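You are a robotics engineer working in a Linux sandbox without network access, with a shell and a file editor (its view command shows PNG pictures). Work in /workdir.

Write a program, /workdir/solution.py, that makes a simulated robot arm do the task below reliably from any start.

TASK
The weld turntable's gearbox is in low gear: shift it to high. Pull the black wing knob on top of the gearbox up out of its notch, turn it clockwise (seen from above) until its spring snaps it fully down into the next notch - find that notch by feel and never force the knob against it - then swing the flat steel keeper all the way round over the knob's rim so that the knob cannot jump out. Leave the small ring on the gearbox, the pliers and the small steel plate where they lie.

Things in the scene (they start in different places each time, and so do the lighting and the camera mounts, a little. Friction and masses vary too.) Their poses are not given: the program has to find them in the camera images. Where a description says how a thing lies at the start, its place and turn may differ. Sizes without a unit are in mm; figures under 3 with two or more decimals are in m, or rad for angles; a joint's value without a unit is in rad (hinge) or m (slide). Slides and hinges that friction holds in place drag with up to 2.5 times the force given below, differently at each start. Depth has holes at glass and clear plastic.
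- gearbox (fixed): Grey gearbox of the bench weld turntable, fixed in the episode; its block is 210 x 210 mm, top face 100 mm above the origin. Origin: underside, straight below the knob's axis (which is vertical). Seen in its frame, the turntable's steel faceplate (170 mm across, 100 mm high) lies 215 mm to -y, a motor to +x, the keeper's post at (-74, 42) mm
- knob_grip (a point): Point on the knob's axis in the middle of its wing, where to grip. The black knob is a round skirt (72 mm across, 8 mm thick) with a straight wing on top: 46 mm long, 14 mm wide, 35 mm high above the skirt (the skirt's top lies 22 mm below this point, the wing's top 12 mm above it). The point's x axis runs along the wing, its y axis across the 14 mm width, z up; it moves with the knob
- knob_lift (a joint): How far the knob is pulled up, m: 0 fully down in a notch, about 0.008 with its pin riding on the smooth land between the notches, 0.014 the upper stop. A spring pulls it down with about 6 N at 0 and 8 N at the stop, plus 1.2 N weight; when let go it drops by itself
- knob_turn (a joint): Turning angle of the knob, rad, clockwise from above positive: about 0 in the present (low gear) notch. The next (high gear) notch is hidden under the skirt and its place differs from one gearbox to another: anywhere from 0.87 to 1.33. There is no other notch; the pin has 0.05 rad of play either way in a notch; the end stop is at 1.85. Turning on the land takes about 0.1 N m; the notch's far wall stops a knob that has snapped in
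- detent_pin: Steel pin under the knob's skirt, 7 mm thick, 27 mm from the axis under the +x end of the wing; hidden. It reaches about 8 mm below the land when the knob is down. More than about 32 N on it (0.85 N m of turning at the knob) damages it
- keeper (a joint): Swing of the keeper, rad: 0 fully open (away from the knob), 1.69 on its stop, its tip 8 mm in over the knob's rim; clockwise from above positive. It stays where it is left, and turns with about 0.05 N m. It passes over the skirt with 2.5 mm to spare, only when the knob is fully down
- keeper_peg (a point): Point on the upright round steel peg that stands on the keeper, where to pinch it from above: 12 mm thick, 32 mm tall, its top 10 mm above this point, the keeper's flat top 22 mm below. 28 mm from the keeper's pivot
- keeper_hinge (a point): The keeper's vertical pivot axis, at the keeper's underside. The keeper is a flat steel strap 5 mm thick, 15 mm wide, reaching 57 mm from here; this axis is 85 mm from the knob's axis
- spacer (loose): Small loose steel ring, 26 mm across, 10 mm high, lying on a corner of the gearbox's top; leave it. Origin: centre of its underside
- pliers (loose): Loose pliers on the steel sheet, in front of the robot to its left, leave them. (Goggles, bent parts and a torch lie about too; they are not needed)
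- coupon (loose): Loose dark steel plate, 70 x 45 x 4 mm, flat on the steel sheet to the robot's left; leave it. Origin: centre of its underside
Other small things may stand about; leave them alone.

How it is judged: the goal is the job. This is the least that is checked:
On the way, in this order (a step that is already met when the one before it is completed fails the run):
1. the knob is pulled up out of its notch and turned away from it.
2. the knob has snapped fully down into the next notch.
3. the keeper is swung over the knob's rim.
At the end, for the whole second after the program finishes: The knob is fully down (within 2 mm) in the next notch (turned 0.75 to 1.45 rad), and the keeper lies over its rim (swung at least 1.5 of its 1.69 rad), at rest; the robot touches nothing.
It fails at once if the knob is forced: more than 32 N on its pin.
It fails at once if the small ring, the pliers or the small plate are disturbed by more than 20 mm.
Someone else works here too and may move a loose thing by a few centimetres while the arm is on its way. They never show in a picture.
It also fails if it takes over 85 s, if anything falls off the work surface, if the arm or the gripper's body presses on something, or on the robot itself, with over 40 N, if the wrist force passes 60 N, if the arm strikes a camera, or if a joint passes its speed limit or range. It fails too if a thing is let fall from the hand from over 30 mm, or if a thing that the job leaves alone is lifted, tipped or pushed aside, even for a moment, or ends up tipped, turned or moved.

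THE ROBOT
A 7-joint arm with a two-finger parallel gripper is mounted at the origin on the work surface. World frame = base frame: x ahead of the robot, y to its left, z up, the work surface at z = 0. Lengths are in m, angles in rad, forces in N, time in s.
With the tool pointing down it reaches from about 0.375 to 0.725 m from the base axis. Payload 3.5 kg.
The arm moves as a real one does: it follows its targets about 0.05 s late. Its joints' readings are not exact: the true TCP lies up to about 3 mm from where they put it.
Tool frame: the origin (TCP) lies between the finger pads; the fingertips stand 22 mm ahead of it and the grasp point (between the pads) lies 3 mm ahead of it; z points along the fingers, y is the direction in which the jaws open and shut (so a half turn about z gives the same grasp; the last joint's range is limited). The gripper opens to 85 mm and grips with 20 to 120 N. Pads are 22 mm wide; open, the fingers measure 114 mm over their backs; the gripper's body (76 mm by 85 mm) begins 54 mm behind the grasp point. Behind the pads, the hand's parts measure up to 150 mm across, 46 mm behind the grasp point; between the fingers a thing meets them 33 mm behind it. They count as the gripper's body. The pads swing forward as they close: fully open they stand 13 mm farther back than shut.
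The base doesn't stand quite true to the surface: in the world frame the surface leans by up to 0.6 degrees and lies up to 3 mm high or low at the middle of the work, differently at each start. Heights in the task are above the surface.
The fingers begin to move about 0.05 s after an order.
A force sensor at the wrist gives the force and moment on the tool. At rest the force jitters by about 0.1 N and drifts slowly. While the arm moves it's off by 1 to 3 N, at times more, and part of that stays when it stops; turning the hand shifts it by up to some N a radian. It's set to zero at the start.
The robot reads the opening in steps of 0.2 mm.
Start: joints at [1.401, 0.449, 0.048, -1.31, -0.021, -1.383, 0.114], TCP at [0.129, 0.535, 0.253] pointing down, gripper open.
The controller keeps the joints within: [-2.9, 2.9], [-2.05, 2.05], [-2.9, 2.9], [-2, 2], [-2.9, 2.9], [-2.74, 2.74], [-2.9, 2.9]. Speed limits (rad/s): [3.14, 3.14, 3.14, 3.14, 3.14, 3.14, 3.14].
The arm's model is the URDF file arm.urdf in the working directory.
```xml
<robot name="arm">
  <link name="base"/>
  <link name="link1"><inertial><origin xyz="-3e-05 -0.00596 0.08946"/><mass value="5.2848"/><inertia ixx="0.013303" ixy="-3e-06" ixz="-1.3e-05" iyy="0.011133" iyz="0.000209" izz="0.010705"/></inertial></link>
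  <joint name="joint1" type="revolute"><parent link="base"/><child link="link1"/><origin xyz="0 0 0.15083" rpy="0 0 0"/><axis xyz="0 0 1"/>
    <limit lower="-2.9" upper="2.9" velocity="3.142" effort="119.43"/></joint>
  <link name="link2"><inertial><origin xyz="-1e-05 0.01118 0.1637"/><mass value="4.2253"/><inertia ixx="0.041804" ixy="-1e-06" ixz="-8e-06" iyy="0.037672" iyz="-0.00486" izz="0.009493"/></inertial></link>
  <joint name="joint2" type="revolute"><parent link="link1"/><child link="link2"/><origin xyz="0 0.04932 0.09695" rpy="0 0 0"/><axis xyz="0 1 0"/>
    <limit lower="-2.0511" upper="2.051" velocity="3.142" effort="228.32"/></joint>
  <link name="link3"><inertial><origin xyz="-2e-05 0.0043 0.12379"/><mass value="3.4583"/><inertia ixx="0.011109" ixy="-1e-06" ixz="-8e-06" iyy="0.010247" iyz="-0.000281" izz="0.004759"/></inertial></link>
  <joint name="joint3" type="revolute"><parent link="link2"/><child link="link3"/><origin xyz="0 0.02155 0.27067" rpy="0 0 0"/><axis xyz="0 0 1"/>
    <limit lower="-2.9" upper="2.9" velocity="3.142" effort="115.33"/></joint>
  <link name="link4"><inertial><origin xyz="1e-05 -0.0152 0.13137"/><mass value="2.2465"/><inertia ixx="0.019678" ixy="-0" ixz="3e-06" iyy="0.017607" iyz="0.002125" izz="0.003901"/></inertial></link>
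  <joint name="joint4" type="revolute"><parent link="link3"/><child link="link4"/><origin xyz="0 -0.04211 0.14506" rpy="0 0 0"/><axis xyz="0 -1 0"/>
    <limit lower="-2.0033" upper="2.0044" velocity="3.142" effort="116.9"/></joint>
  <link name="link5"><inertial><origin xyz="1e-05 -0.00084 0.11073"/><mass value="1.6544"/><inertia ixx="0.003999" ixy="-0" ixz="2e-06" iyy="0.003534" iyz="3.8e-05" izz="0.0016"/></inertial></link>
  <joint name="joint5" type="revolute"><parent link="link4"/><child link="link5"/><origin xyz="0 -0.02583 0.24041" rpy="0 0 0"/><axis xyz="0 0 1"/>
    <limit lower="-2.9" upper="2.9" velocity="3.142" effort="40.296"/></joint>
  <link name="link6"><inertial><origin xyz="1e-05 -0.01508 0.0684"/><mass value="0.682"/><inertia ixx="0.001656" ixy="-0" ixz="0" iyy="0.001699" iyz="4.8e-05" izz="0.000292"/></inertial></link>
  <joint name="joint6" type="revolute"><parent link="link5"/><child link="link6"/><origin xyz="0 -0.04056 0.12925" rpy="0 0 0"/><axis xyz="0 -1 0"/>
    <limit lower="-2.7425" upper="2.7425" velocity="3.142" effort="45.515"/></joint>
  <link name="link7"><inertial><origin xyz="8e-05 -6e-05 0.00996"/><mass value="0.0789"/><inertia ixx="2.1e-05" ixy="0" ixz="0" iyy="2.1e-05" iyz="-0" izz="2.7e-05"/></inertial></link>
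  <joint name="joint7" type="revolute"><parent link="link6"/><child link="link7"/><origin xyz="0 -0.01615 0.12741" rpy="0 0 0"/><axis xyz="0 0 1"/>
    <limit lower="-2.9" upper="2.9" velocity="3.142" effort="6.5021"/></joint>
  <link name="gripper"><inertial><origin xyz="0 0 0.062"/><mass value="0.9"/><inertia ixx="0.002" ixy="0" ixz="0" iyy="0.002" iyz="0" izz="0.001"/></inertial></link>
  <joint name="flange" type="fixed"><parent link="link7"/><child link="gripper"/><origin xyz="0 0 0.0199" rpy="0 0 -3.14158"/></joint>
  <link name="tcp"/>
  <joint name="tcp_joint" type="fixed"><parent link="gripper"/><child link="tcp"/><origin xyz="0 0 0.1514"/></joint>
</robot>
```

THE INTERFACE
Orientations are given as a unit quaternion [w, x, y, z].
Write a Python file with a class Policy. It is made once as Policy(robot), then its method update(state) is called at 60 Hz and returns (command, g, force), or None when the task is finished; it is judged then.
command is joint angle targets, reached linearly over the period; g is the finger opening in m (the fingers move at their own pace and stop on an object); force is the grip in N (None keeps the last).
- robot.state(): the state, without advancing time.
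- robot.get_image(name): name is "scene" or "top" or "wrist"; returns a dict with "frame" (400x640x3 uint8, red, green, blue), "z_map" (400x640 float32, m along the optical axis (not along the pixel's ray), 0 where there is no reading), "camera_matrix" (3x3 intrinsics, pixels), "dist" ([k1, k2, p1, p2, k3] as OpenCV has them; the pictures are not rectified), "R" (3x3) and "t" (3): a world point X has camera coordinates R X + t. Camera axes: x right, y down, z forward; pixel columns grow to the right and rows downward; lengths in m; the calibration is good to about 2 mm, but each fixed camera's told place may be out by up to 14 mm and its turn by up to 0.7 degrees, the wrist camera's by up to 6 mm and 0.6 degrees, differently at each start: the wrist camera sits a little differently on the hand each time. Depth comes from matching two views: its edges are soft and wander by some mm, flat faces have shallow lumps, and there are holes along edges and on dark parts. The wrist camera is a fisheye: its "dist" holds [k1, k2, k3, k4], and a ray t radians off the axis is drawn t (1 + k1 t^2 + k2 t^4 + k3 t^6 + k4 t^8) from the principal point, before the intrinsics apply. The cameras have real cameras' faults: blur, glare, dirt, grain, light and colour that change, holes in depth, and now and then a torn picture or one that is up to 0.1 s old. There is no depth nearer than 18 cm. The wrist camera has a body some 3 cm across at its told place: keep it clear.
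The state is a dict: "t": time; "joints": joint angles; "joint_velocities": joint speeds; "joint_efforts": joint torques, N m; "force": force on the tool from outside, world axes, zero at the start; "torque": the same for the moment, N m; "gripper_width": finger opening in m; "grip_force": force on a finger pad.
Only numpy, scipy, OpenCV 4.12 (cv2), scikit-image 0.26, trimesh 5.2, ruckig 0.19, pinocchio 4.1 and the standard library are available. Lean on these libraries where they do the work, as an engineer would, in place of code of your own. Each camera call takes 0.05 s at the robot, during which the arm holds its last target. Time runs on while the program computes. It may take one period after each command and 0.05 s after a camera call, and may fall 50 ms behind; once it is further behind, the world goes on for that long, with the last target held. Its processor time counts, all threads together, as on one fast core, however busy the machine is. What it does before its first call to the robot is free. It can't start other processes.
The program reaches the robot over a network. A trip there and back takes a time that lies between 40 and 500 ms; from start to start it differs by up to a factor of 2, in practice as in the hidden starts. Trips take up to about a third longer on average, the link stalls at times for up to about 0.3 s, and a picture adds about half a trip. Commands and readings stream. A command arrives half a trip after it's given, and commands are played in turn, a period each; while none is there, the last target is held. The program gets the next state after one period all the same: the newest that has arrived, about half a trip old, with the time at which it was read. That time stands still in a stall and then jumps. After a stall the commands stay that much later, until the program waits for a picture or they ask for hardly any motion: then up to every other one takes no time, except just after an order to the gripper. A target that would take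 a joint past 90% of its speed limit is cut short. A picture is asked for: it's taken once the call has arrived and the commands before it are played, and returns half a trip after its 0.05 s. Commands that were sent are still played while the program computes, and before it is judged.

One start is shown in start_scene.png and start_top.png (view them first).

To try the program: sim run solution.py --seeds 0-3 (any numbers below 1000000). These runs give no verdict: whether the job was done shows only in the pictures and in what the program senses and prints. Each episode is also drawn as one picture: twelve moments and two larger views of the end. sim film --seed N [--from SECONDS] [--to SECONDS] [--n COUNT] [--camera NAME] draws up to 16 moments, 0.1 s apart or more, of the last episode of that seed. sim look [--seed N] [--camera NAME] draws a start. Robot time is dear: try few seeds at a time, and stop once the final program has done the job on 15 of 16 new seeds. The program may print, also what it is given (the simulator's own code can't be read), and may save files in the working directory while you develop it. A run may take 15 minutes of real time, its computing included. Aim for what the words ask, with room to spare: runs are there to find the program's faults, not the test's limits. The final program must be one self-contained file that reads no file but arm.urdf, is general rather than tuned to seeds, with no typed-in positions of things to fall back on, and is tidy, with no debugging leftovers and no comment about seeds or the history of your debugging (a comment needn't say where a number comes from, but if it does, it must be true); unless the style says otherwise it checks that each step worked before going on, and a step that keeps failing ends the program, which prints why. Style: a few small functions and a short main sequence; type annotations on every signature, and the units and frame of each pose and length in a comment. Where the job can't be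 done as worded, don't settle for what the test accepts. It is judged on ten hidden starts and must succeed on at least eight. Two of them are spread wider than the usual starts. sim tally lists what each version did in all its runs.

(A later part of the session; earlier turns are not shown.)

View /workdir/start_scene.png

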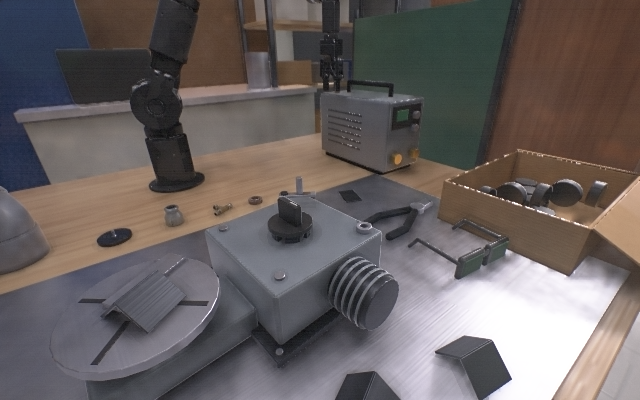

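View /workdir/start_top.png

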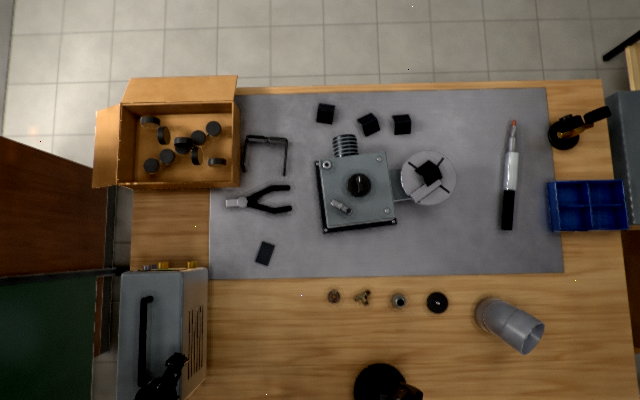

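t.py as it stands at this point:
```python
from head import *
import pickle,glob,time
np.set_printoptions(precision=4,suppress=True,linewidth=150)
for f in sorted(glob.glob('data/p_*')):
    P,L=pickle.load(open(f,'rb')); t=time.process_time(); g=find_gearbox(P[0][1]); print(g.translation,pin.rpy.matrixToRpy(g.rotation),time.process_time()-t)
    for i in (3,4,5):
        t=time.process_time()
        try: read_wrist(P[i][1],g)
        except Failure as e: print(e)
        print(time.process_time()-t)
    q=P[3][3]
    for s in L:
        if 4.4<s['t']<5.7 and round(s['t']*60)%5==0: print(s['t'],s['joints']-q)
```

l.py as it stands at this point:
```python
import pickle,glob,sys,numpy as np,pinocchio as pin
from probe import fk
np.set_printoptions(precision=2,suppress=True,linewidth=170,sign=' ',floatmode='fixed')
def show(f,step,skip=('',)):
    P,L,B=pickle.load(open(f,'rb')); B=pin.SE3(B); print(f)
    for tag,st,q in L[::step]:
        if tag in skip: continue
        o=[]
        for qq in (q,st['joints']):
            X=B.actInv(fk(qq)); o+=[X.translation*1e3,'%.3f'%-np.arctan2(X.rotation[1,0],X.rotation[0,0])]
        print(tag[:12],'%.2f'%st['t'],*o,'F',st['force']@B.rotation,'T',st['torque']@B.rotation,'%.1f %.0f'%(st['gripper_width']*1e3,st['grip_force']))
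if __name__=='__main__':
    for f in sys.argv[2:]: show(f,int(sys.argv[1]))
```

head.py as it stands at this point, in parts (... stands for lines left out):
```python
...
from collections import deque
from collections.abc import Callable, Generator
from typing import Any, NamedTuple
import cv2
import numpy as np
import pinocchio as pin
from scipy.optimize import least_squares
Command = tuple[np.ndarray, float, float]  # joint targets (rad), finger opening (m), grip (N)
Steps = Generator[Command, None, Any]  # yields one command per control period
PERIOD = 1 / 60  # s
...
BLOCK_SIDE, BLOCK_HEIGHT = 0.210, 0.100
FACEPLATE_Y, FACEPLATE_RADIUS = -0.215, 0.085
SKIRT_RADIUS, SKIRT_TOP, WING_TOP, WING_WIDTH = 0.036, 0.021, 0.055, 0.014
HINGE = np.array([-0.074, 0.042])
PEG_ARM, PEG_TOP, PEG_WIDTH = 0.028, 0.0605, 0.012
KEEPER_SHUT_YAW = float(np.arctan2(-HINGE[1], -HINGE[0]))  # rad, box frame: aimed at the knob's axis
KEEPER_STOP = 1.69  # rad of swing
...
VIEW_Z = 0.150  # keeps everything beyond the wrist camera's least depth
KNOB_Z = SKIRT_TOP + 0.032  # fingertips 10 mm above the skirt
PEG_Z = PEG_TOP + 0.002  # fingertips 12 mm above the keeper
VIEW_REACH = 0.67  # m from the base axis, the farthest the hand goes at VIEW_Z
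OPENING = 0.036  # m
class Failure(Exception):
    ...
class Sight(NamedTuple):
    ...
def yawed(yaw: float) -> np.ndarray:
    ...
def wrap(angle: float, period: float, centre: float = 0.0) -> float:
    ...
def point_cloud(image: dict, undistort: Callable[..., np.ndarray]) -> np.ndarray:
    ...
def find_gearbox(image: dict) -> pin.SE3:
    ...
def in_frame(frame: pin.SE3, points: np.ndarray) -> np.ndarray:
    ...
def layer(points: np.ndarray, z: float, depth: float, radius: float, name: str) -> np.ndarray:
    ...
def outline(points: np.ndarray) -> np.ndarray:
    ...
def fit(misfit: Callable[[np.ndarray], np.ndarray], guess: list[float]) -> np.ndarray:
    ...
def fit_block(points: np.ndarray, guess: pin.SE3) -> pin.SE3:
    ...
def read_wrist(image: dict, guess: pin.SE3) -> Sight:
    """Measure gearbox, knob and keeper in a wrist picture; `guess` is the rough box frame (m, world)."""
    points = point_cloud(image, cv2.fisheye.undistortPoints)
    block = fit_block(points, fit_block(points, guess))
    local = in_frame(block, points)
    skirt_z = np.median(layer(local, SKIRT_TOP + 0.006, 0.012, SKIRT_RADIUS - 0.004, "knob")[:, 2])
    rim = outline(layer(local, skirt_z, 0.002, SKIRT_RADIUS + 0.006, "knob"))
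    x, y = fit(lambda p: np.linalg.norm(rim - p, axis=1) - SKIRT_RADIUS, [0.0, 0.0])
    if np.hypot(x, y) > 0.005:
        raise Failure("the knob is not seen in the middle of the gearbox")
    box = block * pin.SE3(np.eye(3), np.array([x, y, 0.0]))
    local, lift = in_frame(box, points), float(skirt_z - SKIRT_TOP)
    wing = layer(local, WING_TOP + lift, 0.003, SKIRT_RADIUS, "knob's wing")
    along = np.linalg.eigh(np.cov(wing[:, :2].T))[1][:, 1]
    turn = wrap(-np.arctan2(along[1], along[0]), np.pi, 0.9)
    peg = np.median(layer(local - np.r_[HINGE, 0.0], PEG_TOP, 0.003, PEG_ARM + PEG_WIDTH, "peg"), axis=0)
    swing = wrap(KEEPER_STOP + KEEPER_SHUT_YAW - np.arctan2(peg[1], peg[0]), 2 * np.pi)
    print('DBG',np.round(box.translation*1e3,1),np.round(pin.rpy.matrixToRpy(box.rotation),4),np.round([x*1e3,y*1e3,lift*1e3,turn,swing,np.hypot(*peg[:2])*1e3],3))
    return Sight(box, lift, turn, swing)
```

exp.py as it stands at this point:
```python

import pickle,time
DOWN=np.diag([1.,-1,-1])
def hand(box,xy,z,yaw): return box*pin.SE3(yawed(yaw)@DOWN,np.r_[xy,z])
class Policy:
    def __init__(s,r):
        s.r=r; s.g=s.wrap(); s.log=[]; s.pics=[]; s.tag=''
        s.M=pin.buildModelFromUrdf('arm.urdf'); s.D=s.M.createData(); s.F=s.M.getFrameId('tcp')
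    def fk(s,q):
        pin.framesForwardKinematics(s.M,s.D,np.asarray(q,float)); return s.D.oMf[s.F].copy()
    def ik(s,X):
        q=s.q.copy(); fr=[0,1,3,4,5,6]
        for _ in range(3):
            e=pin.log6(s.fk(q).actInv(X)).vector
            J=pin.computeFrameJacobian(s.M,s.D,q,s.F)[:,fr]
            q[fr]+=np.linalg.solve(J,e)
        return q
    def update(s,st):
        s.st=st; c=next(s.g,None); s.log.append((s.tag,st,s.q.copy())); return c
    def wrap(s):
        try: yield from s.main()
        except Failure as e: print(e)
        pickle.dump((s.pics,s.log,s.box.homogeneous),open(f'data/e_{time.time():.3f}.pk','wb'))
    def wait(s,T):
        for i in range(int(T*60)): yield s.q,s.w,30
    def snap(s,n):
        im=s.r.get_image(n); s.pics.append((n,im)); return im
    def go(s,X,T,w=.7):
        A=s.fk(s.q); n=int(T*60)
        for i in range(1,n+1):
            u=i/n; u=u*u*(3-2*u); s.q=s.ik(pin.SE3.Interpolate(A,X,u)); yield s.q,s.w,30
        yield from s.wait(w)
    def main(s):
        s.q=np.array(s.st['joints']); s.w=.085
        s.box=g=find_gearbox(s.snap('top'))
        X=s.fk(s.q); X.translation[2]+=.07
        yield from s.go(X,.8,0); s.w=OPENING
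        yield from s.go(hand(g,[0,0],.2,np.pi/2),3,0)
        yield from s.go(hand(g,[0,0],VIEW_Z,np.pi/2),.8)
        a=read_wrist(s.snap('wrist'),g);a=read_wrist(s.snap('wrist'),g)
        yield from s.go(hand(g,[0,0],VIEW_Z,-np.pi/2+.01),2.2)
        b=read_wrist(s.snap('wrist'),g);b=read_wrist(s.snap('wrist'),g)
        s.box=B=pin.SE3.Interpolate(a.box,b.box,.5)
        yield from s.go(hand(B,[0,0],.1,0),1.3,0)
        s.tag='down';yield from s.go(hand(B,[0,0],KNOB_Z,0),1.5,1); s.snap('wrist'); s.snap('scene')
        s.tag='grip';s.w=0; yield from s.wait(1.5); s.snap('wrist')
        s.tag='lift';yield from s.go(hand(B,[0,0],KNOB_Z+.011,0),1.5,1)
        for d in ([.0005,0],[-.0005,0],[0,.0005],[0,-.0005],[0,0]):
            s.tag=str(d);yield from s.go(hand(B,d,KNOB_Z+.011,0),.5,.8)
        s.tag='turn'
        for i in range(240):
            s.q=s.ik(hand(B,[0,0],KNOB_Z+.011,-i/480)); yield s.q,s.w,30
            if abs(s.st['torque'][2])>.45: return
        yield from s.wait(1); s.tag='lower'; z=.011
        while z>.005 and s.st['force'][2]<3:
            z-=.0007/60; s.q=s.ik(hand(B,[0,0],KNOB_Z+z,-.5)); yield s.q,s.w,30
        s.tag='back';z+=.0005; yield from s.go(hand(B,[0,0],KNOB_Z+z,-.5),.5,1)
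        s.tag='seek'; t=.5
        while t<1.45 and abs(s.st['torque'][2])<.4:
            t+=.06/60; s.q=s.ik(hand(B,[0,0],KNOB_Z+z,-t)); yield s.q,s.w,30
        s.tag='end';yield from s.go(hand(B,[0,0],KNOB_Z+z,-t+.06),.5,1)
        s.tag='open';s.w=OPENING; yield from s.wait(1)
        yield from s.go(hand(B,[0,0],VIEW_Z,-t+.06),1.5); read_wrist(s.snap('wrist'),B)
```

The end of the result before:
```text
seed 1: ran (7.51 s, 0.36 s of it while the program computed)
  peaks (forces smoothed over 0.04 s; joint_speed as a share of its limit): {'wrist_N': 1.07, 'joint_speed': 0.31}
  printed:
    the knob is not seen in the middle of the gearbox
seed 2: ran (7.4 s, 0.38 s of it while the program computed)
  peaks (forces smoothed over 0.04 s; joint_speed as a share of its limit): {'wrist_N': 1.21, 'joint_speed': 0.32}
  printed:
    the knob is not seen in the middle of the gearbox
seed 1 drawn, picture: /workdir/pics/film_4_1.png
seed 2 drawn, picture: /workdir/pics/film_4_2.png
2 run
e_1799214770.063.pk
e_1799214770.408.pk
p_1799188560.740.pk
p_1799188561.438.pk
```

```bash
cd /workdir; cat > t.py <<'E'
from head import *
import pickle,glob,time
np.set_printoptions(precision=4,suppress=True,linewidth=150)
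rows=[]
for f in sorted(glob.glob('data/e_*')):
    P,L,B=pickle.load(open(f,'rb')); g=pin.SE3(B); im=P[1][1]
    pts=point_cloud(im,cv2.fisheye.undistortPoints); b=fit_block(pts,fit_block(pts,g)); print(g.translation,b.translation,pin.rpy.matrixToRpy(b.rotation))
    X=in_frame(b,pts); ij=np.round(-X[:,:2]/.0005+300).astype(int); ok=(ij>=0).all(1)&(ij<600).all(1)
    H=np.zeros((600,600),'f4'); np.maximum.at(H,tuple(ij[ok].T),X[ok,2]+.1); H=cv2.dilate(H,np.ones((2,2)))
    c=cv2.applyColorMap(np.clip((H-.08)/.085*255,0,255).astype('u1'),cv2.COLORMAP_TURBO); cv2.rectangle(c,(90,90),(510,510),(255,255,255)); cv2.circle(c,(300,300),72,(255,255,255))
    rows.append(np.hstack([cv2.resize(im['frame'][...,::-1],(960,600)),c]))
cv2.imwrite('m.png',np.vstack(rows))
E
python t.py
```

View /workdir/m.png

```text
[0.6125 0.0025 0.1101] [0.6051 0.0015 0.1012] [ 0.0039 -0.01    0.023 ]
[0.6675 0.1175 0.0911] [0.6727 0.1019 0.1043] [-0.0062  0.0081  0.1691]
```

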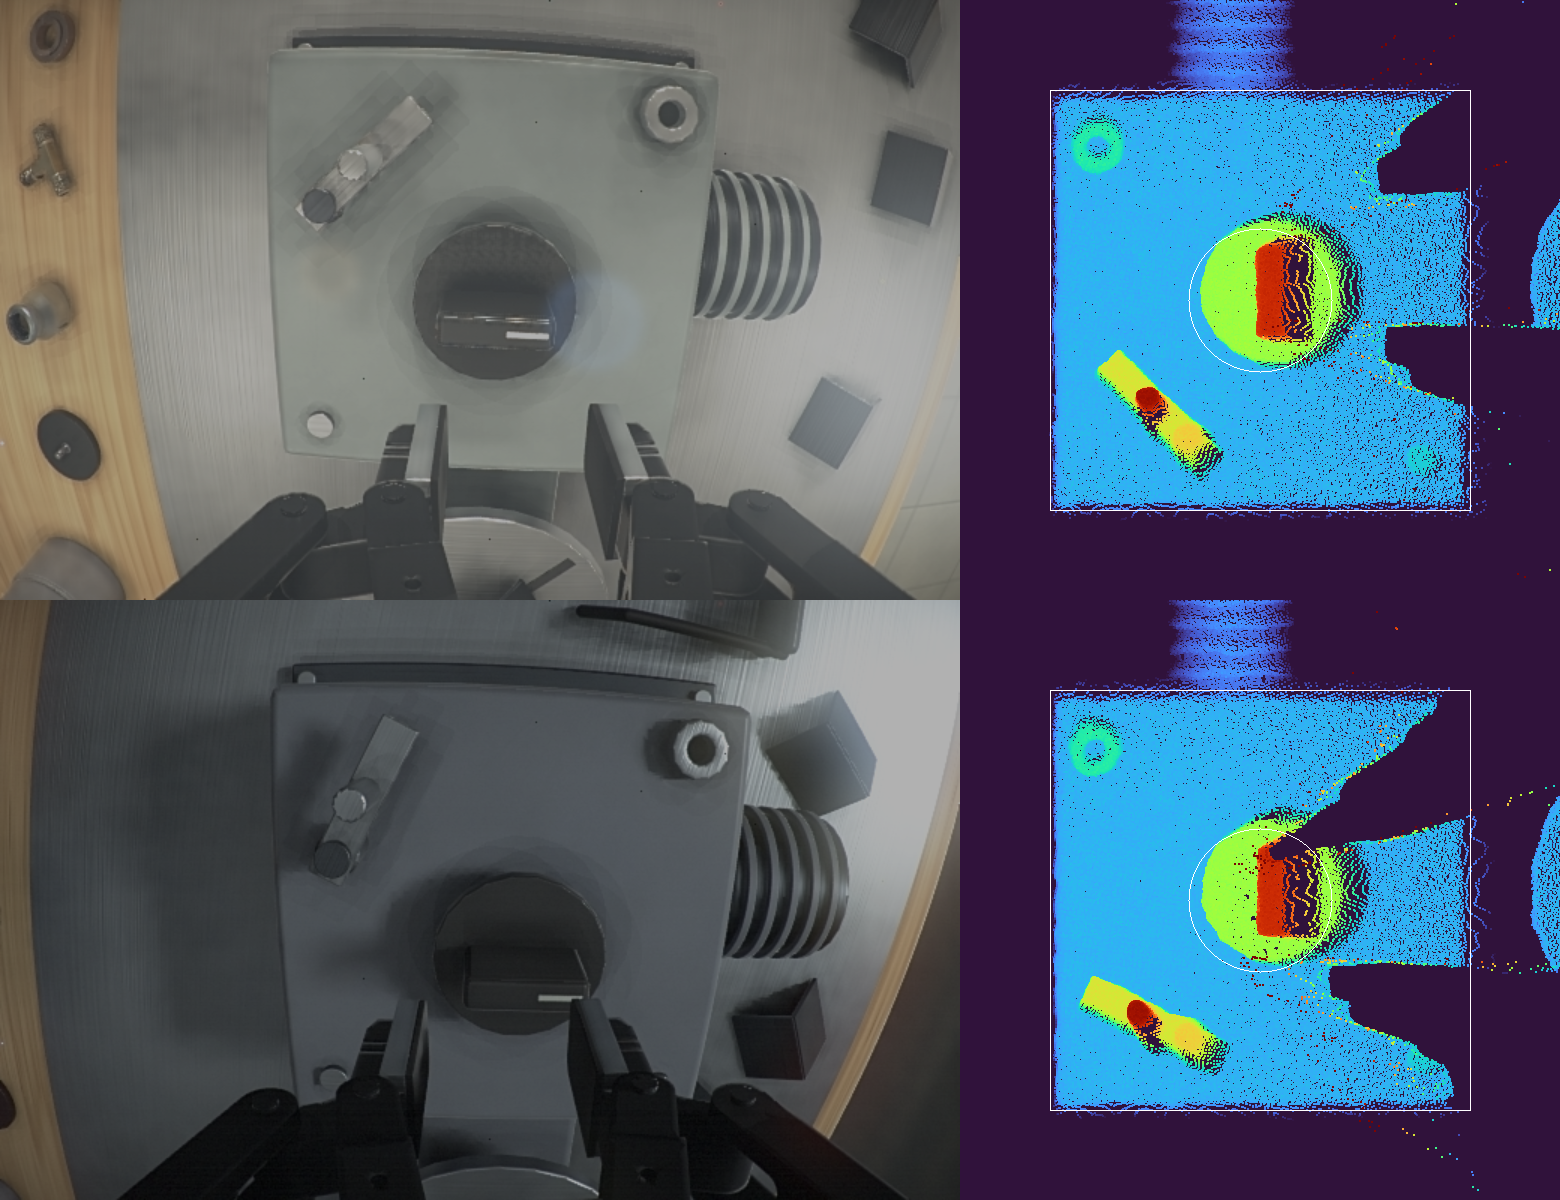

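```bash
cd /workdir; python - <<'E'
s=open('head.py').read()
a=s.index("    block = fit_block(points, fit"); b=s.index("    local, lift = in_frame")
s=s[:a]+'''    box = fit_block(points, fit_block(points, guess))
    for margin in (0.015, 0.005):  # m around the skirt
        local = in_frame(box, points)
        skirt_z = np.median(layer(local, SKIRT_TOP + 0.006, 0.012, SKIRT_RADIUS - 0.004, "knob")[:, 2])
        rim = outline(layer(local, skirt_z, 0.002, SKIRT_RADIUS + margin, "knob"))
        x, y = fit(lambda p: np.linalg.norm(rim - p, axis=1) - SKIRT_RADIUS, [0.0, 0.0])
        box = box * pin.SE3(np.eye(3), np.array([x, y, 0.0]))
'''+s[b:]
s=s.replace('''    peg = np.median(layer(local - np.r_[HINGE, 0.0], PEG_TOP, 0.003, PEG_ARM + PEG_WIDTH, "peg"), axis=0)
''','''    try: peg = np.median(layer(local - np.r_[HINGE, 0.0], PEG_TOP, 0.003, PEG_ARM + PEG_WIDTH, "peg"), axis=0)
    except Failure: peg=np.full(3,np.nan)
''')
open('head.py','w').write(s)
s=open('exp.py').read()
s=s.replace("; s.w=OPENING\n        yield from s.go(hand(g","\n        yield from s.go(hand(g")
s=s.replace("        a=read_wrist(s.snap('wrist'),g);a=","        g=read_wrist(s.snap('wrist'),g).box\n        yield from s.go(hand(g,[0,-.015],VIEW_Z,np.pi/2),.8)\n        a=read_wrist(s.snap('wrist'),g);a=")
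s=s.replace("hand(g,[0,0],VIEW_Z,-np","hand(g,[0,.015],VIEW_Z,-np").replace("b.box,.5)","b.box,.5); s.w=OPENING")
open('exp.py','w').write(s)
E
rm data/e_*; cat head.py exp.py > e1.py; sim run e1.py --seeds 1-2; python l.py 15 $(ls data/e_*|head -1)
```

```bash
cd /workdir; python l.py 15 $(ls data/e_*|tail -1)
```

```text
seed 1: ran (56.68 s, 0.83 s of it while the program computed)
  peaks (forces smoothed over 0.04 s; joint_speed as a share of its limit): {'wrist_N': 14.07, 'joint_speed': 0.76}
  printed:
    DBG [679.7  97.4 104.3] [-0.0057  0.0079  0.1714] [-1.0600e-01  6.5500e-01  5.6500e-01  9.0000e-03  5.5000e-02  2.8444e+01]
    DBG [677.2  96.2 104.2] [-0.0059  0.0078  0.1737] [-2.4680e+00  3.4000e-01  5.6400e-01  1.0000e-03  1.5200e-01  3.0131e+01]
    DBG [677.4  97.5 104.2] [-0.006   0.0083  0.1712] [-1.9050e+00  1.6440e+00  5.7600e-01 -1.4000e-02  1.5500e-01  2.8499e+01]
    DBG [686.7 102.  104.3] [-0.0003  0.0031  0.1736] [-3.0510e+00  7.2700e-01  5.0100e-01 -1.8000e-02  1.8000e-01  2.7909e+01]
    DBG [686.7 102.5 104.2] [-0.0009  0.003   0.1718] [-2.6050e+00  1.7410e+00  5.1700e-01 -2.0000e-03  1.7300e-01  2.7259e+01]
    DBG [686.1 104.5 104.2] [-1.000e-04  5.100e-03  1.717e-01] [-1.302 -0.047  0.46   1.082  0.157 26.598]
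seed 2: ran (62.56 s, 0.85 s of it while the program computed)
  peaks (forces smoothed over 0.04 s; joint_speed as a share of its limit): {'wrist_N': 23.0, 'joint_speed': 0.83}
  printed:
    DBG [609.   -4.  101.3] [ 0.0042 -0.0097  0.0235] [-1.9690e+00  3.1000e-01  6.1100e-01  6.0000e-03  4.3300e-01  3.0138e+01]
    DBG [609.2  -4.4 101.2] [ 0.0027 -0.0099  0.0249] [-1.2860e+00  1.4100e-01  5.7300e-01 -1.5000e-02  4.2000e-01  3.0065e+01]
    DBG [608.9  -4.8 101.2] [ 0.0035 -0.0094  0.0193] [-1.8070e+00 -2.3700e-01  5.2700e-01 -1.6000e-02  4.2700e-01  2.9877e+01]
    DBG [606.9   3.5 101.3] [0.0027 0.0003 0.023 ] [-2.2320e+00  1.4800e-01  5.7700e-01  1.2000e-02  5.0000e-01  2.8749e+01]
    DBG [608.2   4.3 101.3] [0.0024 0.0008 0.0245] [2.4300e-01 2.1660e+00 5.6700e-01 5.0000e-03 4.8300e-01 2.7471e+01]
    DBG [606.3   3.7 101.3] [0.0031 0.0008 0.027 ] [-1.767 -0.06   0.564  1.225    nan    nan]
seed 1 drawn, picture: /workdir/pics/film_6_1.png
seed 2 drawn, picture: /workdir/pics/film_6_2.png
2 run
data/e_1799215910.909.pk
down 13.24 [-0.00  0.00 99.98] 0.000 [ -0.03  -0.14 104.48] 0.093 F [-0.41  0.54 -0.07] T [-0.01 -0.01  0.01] 36.1 0
down 13.49 [-0.00  0.00 96.07] 0.000 [  0.59  -0.51 100.89] -0.002 F [-1.25  0.49  0.51] T [-0.00 -0.02  0.01] 36.1 0
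down 13.74 [  0.00   0.00  87.11] 0.000 [ 0.18 -0.04 95.29] -0.001 F [-0.99  0.23  0.31] T [-0.00 -0.02  0.01] 36.1 0
down 13.99 [ 0.00 -0.00 75.72] 0.000 [ 0.04 -0.04 85.40] -0.000 F [-0.75 -0.05  0.25] T [-0.00 -0.01  0.01] 36.1 0
down 14.24 [ 0.00 -0.00 64.49] 0.000 [  0.01   0.02  73.75] -0.000 F [-1.18  0.26  0.53] T [-0.01 -0.01 -0.00] 36.1 0
down 14.49 [  0.00   0.00  56.06] -0.000 [-0.01  0.10 62.77] -0.000 F [-1.24  0.63  0.01] T [-0.01 -0.00 -0.00] 36.1 0
down 14.74 [-0.00  0.00 53.00] -0.000 [-0.03  0.15 55.03] 0.000 F [-1.15  0.03  0.26] T [-0.01 -0.02 -0.00] 36.1 0
down 14.99 [-0.00  0.00 53.00] -0.000 [-0.01  0.17 52.93] 0.000 F [-1.31  0.62  0.18] T [-0.01  0.00 -0.00] 36.1 0
down 15.24 [-0.00  0.00 53.00] -0.000 [-0.01  0.17 52.93] 0.000 F [-1.30  0.54  0.11] T [-0.01 -0.01  0.00] 36.1 0
down 15.49 [-0.00  0.00 53.00] -0.000 [-0.00  0.07 52.95] 0.000 F [-1.27  0.34  0.14] T [-0.02 -0.01 -0.00] 36.1 0
grip 15.74 [-0.00  0.00 53.00] -0.000 [  0.00   0.03  52.95] -0.000 F [-1.39  0.43  0.10] T [ 0.00 -0.01 -0.01] 36.1 0
grip 16.54 [-0.00  0.00 53.00] -0.000 [  0.00   0.02  52.95] -0.000 F [-1.61  0.31  0.10] T [ 0.00 -0.00  0.01] 30.0 0
grip 16.79 [-0.00  0.00 53.00] -0.000 [-0.00 -0.27 53.06] 0.002 F [-1.57  0.62  2.75] T [ 0.15 -0.00 -0.01] 13.5 36
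grip 17.04 [-0.00  0.00 53.00] -0.000 [ 0.00 -0.25 53.06] 0.002 F [-1.63 -0.04  2.48] T [ 0.01 -0.01 -0.00] 13.5 36
grip 17.29 [-0.00  0.00 53.00] -0.000 [ 0.00 -0.25 53.06] 0.002 F [-1.52  0.06  2.45] T [ 0.02 -0.02  0.00] 13.5 36
grip 17.54 [-0.00  0.00 53.00] -0.000 [-0.00 -0.25 53.06] 0.002 F [-1.56  0.13  2.53] T [ 0.02 -0.00 -0.01] 13.5 36
lift 17.79 [-0.00 -0.00 53.00] -0.000 [-0.00 -0.24 53.06] 0.002 F [-1.48  0.14  2.47] T [ 0.02 -0.01 -0.00] 13.5 36
lift 18.32 [-0.00 -0.00 53.92] -0.000 [-0.00 -0.25 53.06] 0.002 F [-1.57  0.15  2.52] T [ 0.01 -0.01 -0.01] 13.5 36
lift 18.57 [-0.00  0.00 56.02] -0.000 [ 0.00 -0.25 53.08] 0.002 F [-1.59  0.02  1.38] T [-0.01 -0.03 -0.02] 13.5 36
lift 18.82 [-0.00  0.00 58.68] -0.000 [-0.03 -0.27 54.56] 0.001 F [ 0.90 -0.13 -7.74] T [-0.03 -0.47 -0.02] 13.5 35
lift 19.07 [-0.00 -0.00 61.31] -0.000 [-0.03 -0.29 56.99] 0.001 F [ 1.63 -0.36 -8.15] T [-0.02 -0.66 -0.04] 13.5 35
lift 19.32 [-0.00 -0.00 63.28] 0.000 [-0.07 -0.31 60.68] 0.001 F [ 2.15  0.17 -8.75] T [ 0.02 -0.65 -0.02] 13.5 34
lift 19.57 [-0.00  0.00 64.00] 0.000 [-0.09 -0.32 63.20] 0.001 F [ 1.54 -0.03 -9.02] T [ 0.01 -0.58 -0.04] 13.5 34
lift 19.82 [-0.00  0.00 64.00] 0.000 [-0.08 -0.32 63.89] 0.000 F [ 0.97  0.00 -9.06] T [ 0.01 -0.53 -0.03] 13.5 34
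lift 20.07 [-0.00  0.00 64.00] 0.000 [-0.07 -0.31 63.94] 0.000 F [ 0.60 -0.29 -9.05] T [-0.06 -0.48 -0.02] 13.5 34
lift 20.32 [-0.00  0.00 64.00] 0.000 [-0.07 -0.31 63.96] 0.000 F [ 0.54 -0.22 -9.20] T [-0.05 -0.44 -0.03] 13.5 34
[0.0005, 0] 20.57 [ 0.00 -0.00 64.00] -0.000 [-0.06 -0.32 63.97] 0.000 F [ 0.50 -0.22 -9.18] T [-0.02 -0.42 -0.02] 13.5 34
[0.0005, 0] 20.82 [  0.27   0.00  64.00] -0.000 [-0.04 -0.31 64.00] 0.000 F [ 0.04 -0.35 -9.14] T [-0.01 -0.32 -0.03] 13.5 34
[0.0005, 0] 21.07 [ 0.50 -0.00 64.00] -0.000 [ 0.04 -0.32 64.61] 0.000 F [-1.46 -0.23 -9.11] T [-0.02  0.01 -0.03] 13.5 34
[0.0005, 0] 21.32 [ 0.50 -0.00 64.00] -0.000 [ 0.04 -0.32 65.07] 0.000 F [-1.32 -0.26 -9.19] T [-0.02  0.02 -0.02] 13.5 34
[0.0005, 0] 21.57 [ 0.50 -0.00 64.00] -0.000 [ 0.04 -0.32 65.11] 0.000 F [-1.28 -0.25 -9.26] T [-0.01  0.02 -0.03] 13.5 34
[0.0005, 0] 21.82 [ 0.50 -0.00 64.00] -0.000 [ 0.07 -0.30 64.50] 0.000 F [-0.98 -0.17 -8.85] T [-0.08  0.01 -0.02] 13.5 34
[-0.0005, 0] 22.07 [  0.10   0.00  64.00] -0.000 [ 0.08 -0.26 64.11] 0.000 F [-1.17 -0.95 -8.98] T [-0.22 -0.00 -0.02] 13.5 34
[-0.0005, 0] 22.32 [-0.49  0.00 64.00] -0.000 [ 0.20 -0.24 63.90] 0.000 F [-4.27 -1.63 -8.60] T [-0.32  0.63 -0.03] 13.5 34
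[-0.0005, 0] 22.57 [-0.50  0.00 64.00] -0.000 [ 0.04 -0.21 62.53] 0.000 F [-1.06 -1.76 -8.55] T [-0.44 -0.06 -0.02] 13.5 34
[-0.0005, 0] 22.82 [-0.50  0.00 64.00] -0.000 [-0.02 -0.19 63.58] 0.000 F [-0.73 -2.47 -8.64] T [-0.54 -0.05 -0.02] 13.5 34
[-0.0005, 0] 23.07 [-0.50  0.00 64.00] -0.000 [-0.04 -0.17 63.94] 0.000 F [-0.69 -2.25 -8.58] T [-0.62 -0.06 -0.01] 13.5 34
[0, 0.0005] 23.32 [-0.37  0.13 64.00] -0.000 [-0.05 -0.16 64.01] 0.000 F [-0.73 -2.76 -8.66] T [-0.65 -0.07 -0.02] 13.5 34
[0, 0.0005] 23.57 [-0.04  0.46 64.00] -0.000 [-0.05 -0.11 64.02] 0.000 F [-0.70 -3.53 -8.64] T [-0.85 -0.07 -0.01] 13.5 34
[0, 0.0005] 23.82 [-0.00  0.50 64.00] 0.000 [-0.11 -0.05 64.40] 0.000 F [ 1.09 -4.03 -8.71] T [-0.86 -0.42 -0.02] 13.5 34
[0, 0.0005] 24.07 [-0.00  0.50 64.00] 0.000 [-0.07 -0.04 64.89] -0.000 F [ 0.25 -4.06 -9.16] T [-0.88 -0.25 -0.03] 13.5 34
[0, 0.0005] 24.32 [-0.00  0.50 64.00] 0.000 [-0.04 -0.03 65.01] -0.000 F [-0.59 -4.29 -8.95] T [-0.88 -0.12 -0.02] 13.5 34
[0, -0.0005] 24.57 [-0.00  0.36 64.00] -0.000 [-0.02 -0.03 64.37] -0.000 F [-0.27 -4.03 -9.02] T [-0.88 -0.20 -0.01] 13.5 34
[0, -0.0005] 24.82 [-0.00 -0.32 64.00] -0.000 [-0.02 -0.01 64.17] -0.000 F [-0.11 -4.58 -8.88] T [-1.00 -0.22 -0.01] 13.5 34
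[0, -0.0005] 25.07 [-0.00 -0.50 64.00] -0.000 [-0.00 -0.02 64.14] -0.001 F [-0.21 -4.72 -8.97] T [-1.00 -0.18 -0.01] 13.5 34
[0, -0.0005] 25.32 [-0.00 -0.50 64.00] -0.000 [-0.00 -0.01 64.14] -0.001 F [-0.10 -4.58 -8.88] T [-1.01 -0.17 -0.02] 13.5 34
[0, -0.0005] 25.57 [-0.00 -0.50 64.00] -0.000 [-0.00 -0.02 64.13] -0.001 F [-0.20 -4.56 -8.88] T [-1.01 -0.18 -0.02] 13.5 34
[0, 0] 25.82 [ 0.00 -0.48 64.00] -0.000 [-0.00 -0.01 64.14] -0.001 F [-0.18 -4.59 -8.91] T [-1.01 -0.18 -0.02] 13.5 34
[0, 0] 26.07 [ 0.00 -0.15 64.00] 0.000 [-0.00 -0.01 64.14] -0.001 F [-0.20 -4.57 -8.92] T [-1.02 -0.17 -0.02] 13.5 34
[0, 0] 26.32 [ 0.00 -0.00 64.00] 0.000 [-0.00 -0.02 64.14] -0.001 F [-0.10 -4.64 -8.89] T [-1.00 -0.18 -0.01] 13.5 34
[0, 0] 26.57 [ 0.00 -0.00 64.00] 0.000 [-0.00 -0.02 64.14] -0.001 F [-0.08 -4.60 -8.97] T [-1.01 -0.18 -0.01] 13.5 34
[0, 0] 26.82 [ 0.00 -0.00 64.00] 0.000 [-0.00 -0.01 64.14] -0.001 F [-0.10 -4.73 -8.94] T [-1.01 -0.18 -0.02] 13.5 34
turn 27.07 [  0.00   0.00  64.00] -0.000 [-0.00 -0.01 64.14] -0.001 F [-0.12 -4.76 -8.85] T [-1.01 -0.18 -0.02] 13.5 34
turn 27.32 [  0.00   0.00  64.00] 0.031 [-0.00 -0.01 64.13] 0.001 F [-0.14 -4.80 -8.77] T [-1.00 -0.18  0.02] 13.5 34
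turn 27.57 [ 0.00 -0.00 64.00] 0.063 [-0.00  0.01 64.14] 0.032 F [-0.57 -4.38 -8.92] T [-0.96 -0.18  0.02] 13.5 34
turn 27.82 [ 0.00 -0.00 64.00] 0.094 [-0.00  0.04 64.13] 0.064 F [-0.34 -4.43 -8.62] T [-0.96 -0.21  0.01] 13.5 34
turn 28.07 [ 0.00 -0.00 64.00] 0.125 [-0.00  0.06 64.13] 0.095 F [ 0.04 -4.63 -8.85] T [-0.94 -0.23  0.01] 13.5 34
turn 28.32 [-0.00 -0.00 64.00] 0.156 [-0.00  0.10 64.12] 0.126 F [ 0.15 -4.57 -8.91] T [-0.94 -0.26  0.01] 13.5 34
turn 28.57 [  0.00   0.00  64.00] 0.187 [  0.00   0.13  64.12] 0.158 F [-0.15 -4.57 -9.00] T [-0.94 -0.28  0.02] 13.5 34
turn 28.82 [ 0.00 -0.00 64.00] 0.219 [  0.00   0.15  64.12] 0.189 F [ 0.31 -4.32 -8.96] T [-0.94 -0.31  0.02] 13.5 34
turn 29.07 [ 0.00 -0.00 64.00] 0.250 [  0.00   0.18  64.11] 0.221 F [ 0.69 -3.87 -8.87] T [-0.94 -0.36  0.02] 13.5 34
turn 29.32 [  0.00   0.00  64.00] 0.281 [  0.00   0.21  64.11] 0.252 F [-0.02 -4.16 -8.82] T [-0.91 -0.39  0.01] 13.5 34
turn 29.57 [ 0.00 -0.00 64.00] 0.312 [  0.01   0.23  64.11] 0.283 F [ 0.97 -4.05 -8.70] T [-0.92 -0.43  0.01] 13.5 34
turn 29.82 [  0.00   0.00  64.00] 0.344 [  0.01   0.25  64.11] 0.315 F [ 0.45 -3.84 -9.11] T [-0.85 -0.46 -0.00] 13.5 34
turn 30.07 [ 0.00 -0.00 64.00] 0.375 [  0.04   0.29  64.14] 0.346 F [ 0.01 -3.88 -8.55] T [-0.91 -0.40  0.01] 13.5 34
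turn 30.32 [  0.00   0.00  64.00] 0.406 [  0.04   0.31  64.13] 0.378 F [ 0.33 -3.55 -9.03] T [-0.89 -0.44  0.01] 13.5 34
turn 30.57 [ 0.00 -0.00 64.00] 0.437 [  0.05   0.34  64.13] 0.409 F [ 0.94 -3.80 -8.99] T [-0.90 -0.49  0.00] 13.5 34
turn 30.82 [  0.00   0.00  64.00] 0.469 [  0.05   0.36  64.13] 0.440 F [ 1.05 -3.79 -8.72] T [-0.84 -0.54  0.01] 13.5 34
turn 31.07 [  0.00   0.00  64.00] 0.498 [  0.06   0.39  64.13] 0.472 F [ 1.25 -3.43 -8.91] T [-0.84 -0.59  0.01] 13.5 34
turn 31.32 [  0.00   0.00  64.00] 0.498 [  0.08   0.40  64.17] 0.496 F [ 0.62 -3.52 -8.79] T [-0.82 -0.52  0.00] 13.5 34
turn 31.57 [  0.00   0.00  64.00] 0.498 [  0.08   0.40  64.16] 0.496 F [ 0.58 -3.90 -8.81] T [-0.87 -0.52 -0.00] 13.5 34
turn 31.82 [  0.00   0.00  64.00] 0.498 [  0.08   0.40  64.16] 0.496 F [ 0.50 -3.85 -8.69] T [-0.88 -0.50 -0.00] 13.5 34
lower 32.07 [  0.00   0.00  63.99] 0.500 [  0.08   0.40  64.16] 0.496 F [ 0.55 -3.85 -8.75] T [-0.88 -0.51 -0.00] 13.5 34
lower 32.32 [ 0.00 -0.00 63.81] 0.500 [  0.08   0.41  64.16] 0.498 F [ 0.39 -3.87 -8.67] T [-0.87 -0.51 -0.00] 13.5 34
lower 32.57 [ 0.00 -0.00 63.64] 0.500 [  0.08   0.41  64.16] 0.498 F [ 0.52 -3.75 -8.69] T [-0.88 -0.52  0.00] 13.5 34
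lower 32.82 [ 0.00 -0.00 63.46] 0.500 [  0.08   0.41  64.16] 0.498 F [ 0.58 -3.68 -8.61] T [-0.87 -0.51 -0.00] 13.5 34
lower 33.07 [-0.00  0.00 63.29] 0.500 [  0.08   0.41  64.16] 0.498 F [ 0.47 -3.66 -8.64] T [-0.87 -0.52  0.00] 13.5 34
lower 33.32 [-0.00 -0.00 63.11] 0.500 [  0.13   0.40  63.99] 0.499 F [-0.59 -3.85 -8.70] T [-0.90 -0.29 -0.00] 13.5 34
lower 33.57 [-0.00 -0.00 62.94] 0.500 [  0.17   0.41  63.74] 0.499 F [-1.88 -4.04 -8.58] T [-0.96 -0.05  0.00] 13.5 34
lower 33.82 [  0.00   0.00  62.76] 0.500 [  0.16   0.37  63.14] 0.500 F [-1.39 -3.46 -8.74] T [-0.86 -0.08  0.01] 13.5 34
lower 34.07 [-0.00  0.00 62.59] 0.500 [  0.15   0.35  62.84] 0.500 F [-1.05 -3.68 -8.70] T [-0.86 -0.14 -0.00] 13.5 34
lower 34.32 [ 0.00 -0.00 62.41] 0.500 [  0.12   0.34  62.52] 0.500 F [-0.41 -3.56 -8.46] T [-0.86 -0.28  0.00] 13.5 34
lower 34.57 [-0.00  0.00 62.24] 0.500 [  0.10   0.33  62.36] 0.500 F [-0.03 -3.39 -8.27] T [-0.83 -0.40  0.01] 13.5 34
lower 34.82 [ 0.00 -0.00 62.06] 0.500 [  0.09   0.34  62.23] 0.500 F [ 0.53 -3.50 -8.42] T [-0.81 -0.48  0.00] 13.5 34
lower 35.07 [-0.00  0.00 61.89] 0.500 [  0.07   0.33  62.12] 0.500 F [ 0.84 -3.33 -7.74] T [-0.81 -0.54  0.00] 13.5 34
lower 35.32 [ 0.00 -0.00 61.71] 0.500 [  0.06   0.33  62.06] 0.500 F [ 0.38 -2.95 -6.21] T [-0.75 -0.50 -0.01] 13.5 35
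lower 35.57 [-0.00  0.00 61.54] 0.500 [  0.05   0.33  62.00] 0.500 F [-0.49 -2.22 -4.00] T [-0.64 -0.40 -0.00] 13.5 35
lower 35.82 [-0.00 -0.00 61.36] 0.500 [  0.04   0.31  61.95] 0.500 F [-1.47 -1.08 -1.42] T [-0.40 -0.23 -0.00] 13.5 35
lower 36.07 [-0.00 -0.00 61.19] 0.500 [  0.03   0.30  61.89] 0.500 F [-2.41  0.08  1.43] T [-0.21 -0.07  0.00] 13.5 36
back 36.32 [ 0.00 -0.00 61.26] 0.500 [-0.00  0.31 61.81] 0.500 F [-2.74  0.68  4.78] T [-0.09 -0.09 -0.00] 13.5 36
back 36.57 [  0.00   0.00  61.59] 0.500 [-0.01  0.32 61.79] 0.500 F [-2.61  0.60  5.62] T [-0.11 -0.09 -0.01] 13.5 36
back 36.82 [ 0.00 -0.00 61.63] 0.500 [-0.01  0.32 61.79] 0.500 F [-2.60  0.58  5.52] T [-0.11 -0.08 -0.02] 13.5 36
back 37.07 [ 0.00 -0.00 61.63] 0.500 [-0.01  0.32 61.79] 0.500 F [-2.60  0.64  5.66] T [-0.11 -0.09 -0.01] 13.5 36
back 37.32 [ 0.00 -0.00 61.63] 0.500 [-0.01  0.32 61.79] 0.500 F [-2.72  0.63  5.63] T [-0.11 -0.09 -0.01] 13.5 36
back 37.57 [ 0.00 -0.00 61.63] 0.500 [-0.01  0.32 61.79] 0.500 F [-2.60  0.52  5.53] T [-0.11 -0.09 -0.01] 13.5 36
seek 37.82 [ 0.00 -0.00 61.63] 0.510 [-0.01  0.32 61.79] 0.500 F [-2.62  0.57  5.49] T [-0.10 -0.10 -0.01] 13.5 36
seek 38.07 [-0.00  0.00 61.63] 0.525 [  0.03   0.35  61.79] 0.511 F [-2.27  0.63  5.14] T [-0.13 -0.12  0.08] 13.5 36
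seek 38.32 [ 0.00 -0.00 61.63] 0.540 [  0.04   0.37  61.77] 0.527 F [-2.20  0.26  6.05] T [-0.14 -0.10  0.08] 13.5 37
seek 38.57 [ 0.00 -0.00 61.63] 0.555 [  0.05   0.39  61.77] 0.542 F [-2.01  0.50  5.91] T [-0.18 -0.10  0.08] 13.5 37
seek 38.82 [ 0.00 -0.00 61.63] 0.570 [  0.06   0.40  61.77] 0.557 F [-2.06  0.80  6.34] T [-0.14 -0.12  0.08] 13.5 37
seek 39.07 [ 0.00 -0.00 61.63] 0.585 [  0.07   0.42  61.77] 0.571 F [-2.27  0.60  6.16] T [-0.16 -0.12  0.08] 13.5 37
seek 39.32 [ 0.00 -0.00 61.63] 0.600 [  0.08   0.43  61.77] 0.586 F [-2.21  0.81  5.90] T [-0.17 -0.10  0.10] 13.5 37
seek 39.57 [ 0.00 -0.00 61.63] 0.615 [  0.09   0.45  61.77] 0.601 F [-2.28  0.93  6.07] T [-0.18 -0.11  0.09] 13.5 37
seek 39.82 [ 0.00 -0.00 61.63] 0.630 [  0.10   0.46  61.77] 0.616 F [-2.39  1.12  5.89] T [-0.16 -0.11  0.09] 13.5 37
seek 40.07 [ 0.00 -0.00 61.63] 0.645 [  0.11   0.48  61.77] 0.631 F [-2.35  0.56  5.90] T [-0.17 -0.10  0.07] 13.5 37
seek 40.32 [ 0.00 -0.00 61.63] 0.660 [  0.13   0.49  61.76] 0.646 F [-2.47  0.97  5.92] T [-0.17 -0.10  0.09] 13.5 37
seek 40.57 [ 0.00 -0.00 61.63] 0.675 [  0.14   0.50  61.77] 0.661 F [-2.21  0.82  5.97] T [-0.18 -0.12  0.09] 13.5 37
seek 40.82 [  0.00   0.00  61.63] 0.690 [  0.14   0.52  61.76] 0.676 F [-2.08  0.94  5.98] T [-0.16 -0.13  0.09] 13.5 37
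seek 41.07 [ 0.00 -0.00 61.63] 0.705 [  0.16   0.54  61.76] 0.691 F [-1.83  1.05  5.97] T [-0.18 -0.11  0.09] 13.5 37
seek 41.32 [  0.00   0.00  61.63] 0.720 [  0.17   0.54  61.77] 0.706 F [-2.18  1.11  6.12] T [-0.19 -0.09  0.09] 13.5 37
seek 41.57 [ 0.00 -0.00 61.63] 0.735 [  0.19   0.56  61.76] 0.721 F [-2.28  1.17  6.31] T [-0.18 -0.09  0.09] 13.5 37
seek 41.82 [ 0.00 -0.00 61.63] 0.750 [  0.19   0.57  61.76] 0.736 F [-2.51  0.62  6.30] T [-0.19 -0.10  0.07] 13.5 37
seek 42.07 [  0.00   0.00  61.63] 0.765 [  0.21   0.58  61.76] 0.751 F [-2.13  1.06  5.92] T [-0.21 -0.08  0.09] 13.5 37
seek 42.32 [ 0.00 -0.00 61.63] 0.780 [  0.22   0.60  61.76] 0.766 F [-2.06  0.98  6.03] T [-0.19 -0.11  0.08] 13.5 37
seek 42.57 [ 0.00 -0.00 61.63] 0.795 [  0.23   0.60  61.76] 0.781 F [-2.21  1.31  5.72] T [-0.19 -0.10  0.07] 13.5 37
seek 42.82 [ 0.00 -0.00 61.63] 0.810 [  0.25   0.62  61.76] 0.796 F [-2.37  0.76  5.42] T [-0.20 -0.09  0.07] 13.5 37
seek 43.07 [ 0.00 -0.00 61.63] 0.825 [  0.26   0.63  61.76] 0.811 F [-2.46  0.74  5.78] T [-0.22 -0.08  0.08] 13.5 37
seek 43.32 [  0.00   0.00  61.63] 0.840 [  0.27   0.64  61.76] 0.826 F [-2.33  1.29  5.63] T [-0.21 -0.08  0.08] 13.5 37
seek 43.57 [ 0.00 -0.00 61.63] 0.855 [  0.28   0.65  61.76] 0.841 F [-2.02  0.97  5.45] T [-0.21 -0.09  0.09] 13.5 37
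seek 43.82 [  0.00   0.00  61.63] 0.870 [  0.30   0.66  61.76] 0.856 F [-1.62  0.80  5.69] T [-0.22 -0.11  0.09] 13.5 37
seek 44.07 [ 0.00 -0.00 61.63] 0.885 [  0.31   0.68  61.76] 0.871 F [-2.28  0.93  5.87] T [-0.21 -0.09  0.08] 13.5 37
seek 44.32 [ 0.00 -0.00 61.63] 0.900 [  0.32   0.67  61.76] 0.886 F [-2.07  0.96  5.21] T [-0.22 -0.07  0.07] 13.5 36
seek 44.57 [-0.00  0.00 61.63] 0.915 [  0.33   0.68  61.72] 0.901 F [-1.94  0.68  5.39] T [-0.25 -0.06  0.03] 13.5 36
seek 44.82 [-0.00  0.00 61.63] 0.930 [  0.33   0.67  61.64] 0.917 F [-2.05  0.69  5.00] T [-0.23 -0.08  0.01] 13.5 36
seek 45.07 [  0.00   0.00  61.63] 0.945 [  0.34   0.65  61.50] 0.934 F [-2.22  1.48  4.56] T [-0.14 -0.08 -0.06] 13.5 36
seek 45.32 [-0.00  0.00 61.63] 0.960 [  0.30   0.64  61.34] 0.948 F [-0.33  1.37  2.86] T [-0.12 -0.39 -0.08] 13.5 36
seek 45.57 [-0.00  0.00 61.63] 0.975 [  0.26   0.60  61.14] 0.962 F [ 1.65  1.17 -0.49] T [-0.05 -0.80 -0.10] 13.5 36
seek 45.82 [-0.00  0.00 61.63] 0.990 [  0.24   0.58  60.96] 0.977 F [ 3.98  0.82 -4.07] T [-0.04 -1.27 -0.08] 13.5 35
seek 46.07 [  0.00   0.00  61.63] 1.005 [  0.23   0.58  60.69] 0.992 F [ 5.13  1.35 -6.12] T [-0.04 -1.60 -0.06] 13.5 35
seek 46.32 [ 0.00 -0.00 61.63] 1.020 [  0.23   0.58  60.47] 1.003 F [ 6.50  1.25 -7.23] T [-0.03 -1.85 -0.03] 13.5 35
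seek 46.57 [  0.00   0.00  61.63] 1.035 [  0.23   0.58  60.35] 1.018 F [ 7.66  0.84 -8.29] T [-0.02 -2.04 -0.01] 13.5 34
seek 46.82 [ 0.00 -0.00 61.63] 1.050 [  0.23   0.59  60.35] 1.033 F [ 8.06  1.03 -8.02] T [-0.03 -2.08 -0.00] 13.5 34
seek 47.07 [ 0.00 -0.00 61.63] 1.065 [  0.24   0.60  60.36] 1.048 F [ 7.99  1.21 -8.07] T [-0.04 -2.10 -0.01] 13.5 34
seek 47.32 [-0.00  0.00 61.63] 1.080 [  0.24   0.60  60.36] 1.063 F [ 8.16  1.26 -8.28] T [-0.03 -2.15 -0.01] 13.5 34
seek 47.57 [-0.00  0.00 61.63] 1.095 [  0.25   0.61  60.36] 1.078 F [ 8.53  0.95 -7.97] T [-0.04 -2.20 -0.00] 13.5 34
seek 47.82 [-0.00  0.00 61.63] 1.110 [  0.26   0.61  60.36] 1.093 F [ 9.10  1.00 -7.85] T [-0.04 -2.24 -0.01] 13.5 34
seek 48.07 [  0.00   0.00  61.63] 1.125 [  0.26   0.62  60.36] 1.108 F [ 9.38  1.19 -7.75] T [-0.03 -2.29 -0.00] 13.5 34
seek 48.32 [ 0.00 -0.00 61.63] 1.140 [  0.27   0.63  60.37] 1.123 F [ 9.34  1.25 -7.87] T [-0.03 -2.32 -0.01] 13.5 34
seek 48.57 [  0.00   0.00  61.63] 1.155 [  0.27   0.64  60.37] 1.138 F [ 9.38  1.03 -7.96] T [-0.04 -2.38 -0.00] 13.5 34
seek 48.82 [ 0.00 -0.00 61.63] 1.170 [  0.28   0.65  60.38] 1.153 F [ 9.67  1.29 -7.87] T [-0.04 -2.42  0.01] 13.5 34
seek 49.07 [ 0.00 -0.00 61.63] 1.185 [  0.31   0.70  60.44] 1.167 F [10.15  0.64 -5.66] T [-0.13 -2.53  0.12] 13.5 35
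seek 49.32 [ 0.00 -0.00 61.63] 1.200 [  0.36   0.75  60.51] 1.182 F [10.32  1.10 -3.47] T [-0.14 -2.55  0.23] 13.5 35
seek 49.57 [-0.00  0.00 61.63] 1.215 [  0.44   0.79  60.66] 1.196 F [ 8.92  2.02  0.77] T [-0.04 -2.24  0.28] 13.5 36
seek 49.82 [-0.00  0.00 61.63] 1.230 [  0.55   0.78  60.87] 1.211 F [ 6.40  2.13  5.04] T [-0.04 -1.77  0.32] 13.5 36
seek 50.07 [  0.00   0.00  61.63] 1.245 [  0.63   0.84  61.05] 1.226 F [ 4.35  3.34  7.57] T [ 0.10 -1.41  0.36] 13.5 37
end 50.32 [-0.00 -0.00 61.63] 1.231 [  0.67   0.84  61.23] 1.241 F [  2.95   4.06  10.84] T [ 0.14 -1.13  0.33] 13.5 37
end 50.57 [  0.00   0.00  61.63] 1.192 [  0.55   0.80  61.17] 1.220 F [ 2.97  3.27  8.28] T [ 0.08 -1.13  0.06] 13.5 37
end 50.82 [  0.00   0.00  61.63] 1.189 [  0.49   0.72  60.87] 1.186 F [ 6.30  0.95 -4.89] T [-0.15 -1.67  0.07] 13.5 35
end 51.07 [  0.00   0.00  61.63] 1.189 [  0.48   0.71  60.88] 1.185 F [ 5.70  1.38 -4.21] T [-0.12 -1.54  0.04] 13.5 35
end 51.32 [  0.00   0.00  61.63] 1.189 [  0.48   0.71  60.88] 1.185 F [ 5.75  1.27 -4.12] T [-0.11 -1.55  0.05] 13.5 35
end 51.57 [  0.00   0.00  61.63] 1.189 [  0.49   0.71  60.88] 1.185 F [ 5.71  1.32 -4.26] T [-0.11 -1.55  0.04] 13.5 35
open 51.82 [  0.00   0.00  61.63] 1.189 [  0.48   0.71  60.88] 1.185 F [ 5.68  1.28 -4.34] T [-0.11 -1.54  0.05] 13.5 35
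open 52.07 [  0.00   0.00  61.63] 1.189 [-1.15  0.34 60.88] 1.187 F [-1.80  1.39  0.11] T [-0.00 -0.01 -0.03] 36.1 0
open 52.32 [  0.00   0.00  61.63] 1.189 [-0.50  0.02 60.71] 1.188 F [-1.62  1.44  0.16] T [-0.01 -0.00 -0.03] 36.1 0
open 52.57 [  0.00   0.00  61.63] 1.189 [-0.24 -0.04 60.66] 1.189 F [-1.65  1.57  0.33] T [-0.00 -0.01 -0.02] 36.1 0
open 52.82 [ 0.00 -0.00 65.27] 1.189 [-0.09 -0.04 61.28] 1.189 F [-1.72  1.64  0.16] T [ 0.00  0.00 -0.03] 36.1 0
open 53.07 [-0.00 -0.00 79.49] 1.189 [-0.47 -0.18 65.74] 1.189 F [-1.98  1.82 -0.32] T [ 0.01 -0.00 -0.03] 36.1 0
open 53.32 [  0.00   0.00  99.94] 1.189 [-0.09 -0.65 82.36] 1.190 F [-2.24  1.32  0.21] T [ 0.00 -0.00 -0.04] 36.1 0
open 53.57 [ -0.00  -0.00 121.69] 1.189 [ -0.01  -0.78 103.62] 1.190 F [-1.27  1.75 -0.03] T [-0.00 -0.00 -0.04] 36.1 0
open 53.82 [ -0.00  -0.00 139.85] 1.189 [  0.03  -0.06 126.17] 1.189 F [-1.39  2.05 -0.08] T [ 0.00 -0.00 -0.02] 36.1 0
open 54.07 [ -0.00   0.00 149.49] 1.189 [ -0.04   0.15 144.05] 1.189 F [-1.59  1.64  0.26] T [ 0.00 -0.01 -0.02] 36.1 0
open 54.32 [ -0.00   0.00 150.00] 1.189 [ -0.01   0.21 150.35] 1.189 F [-1.63  1.63  0.41] T [ 0.00  0.01 -0.03] 36.1 0
open 54.57 [ -0.00   0.00 150.00] 1.189 [ -0.03   0.22 150.04] 1.189 F [-2.03  1.64  0.00] T [ 0.01 -0.00 -0.04] 36.1 0
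open 54.82 [ -0.00   0.00 150.00] 1.189 [ -0.03   0.10 150.03] 1.189 F [-1.74  1.61 -0.09] T [ 0.01  0.00 -0.02] 36.1 0
```

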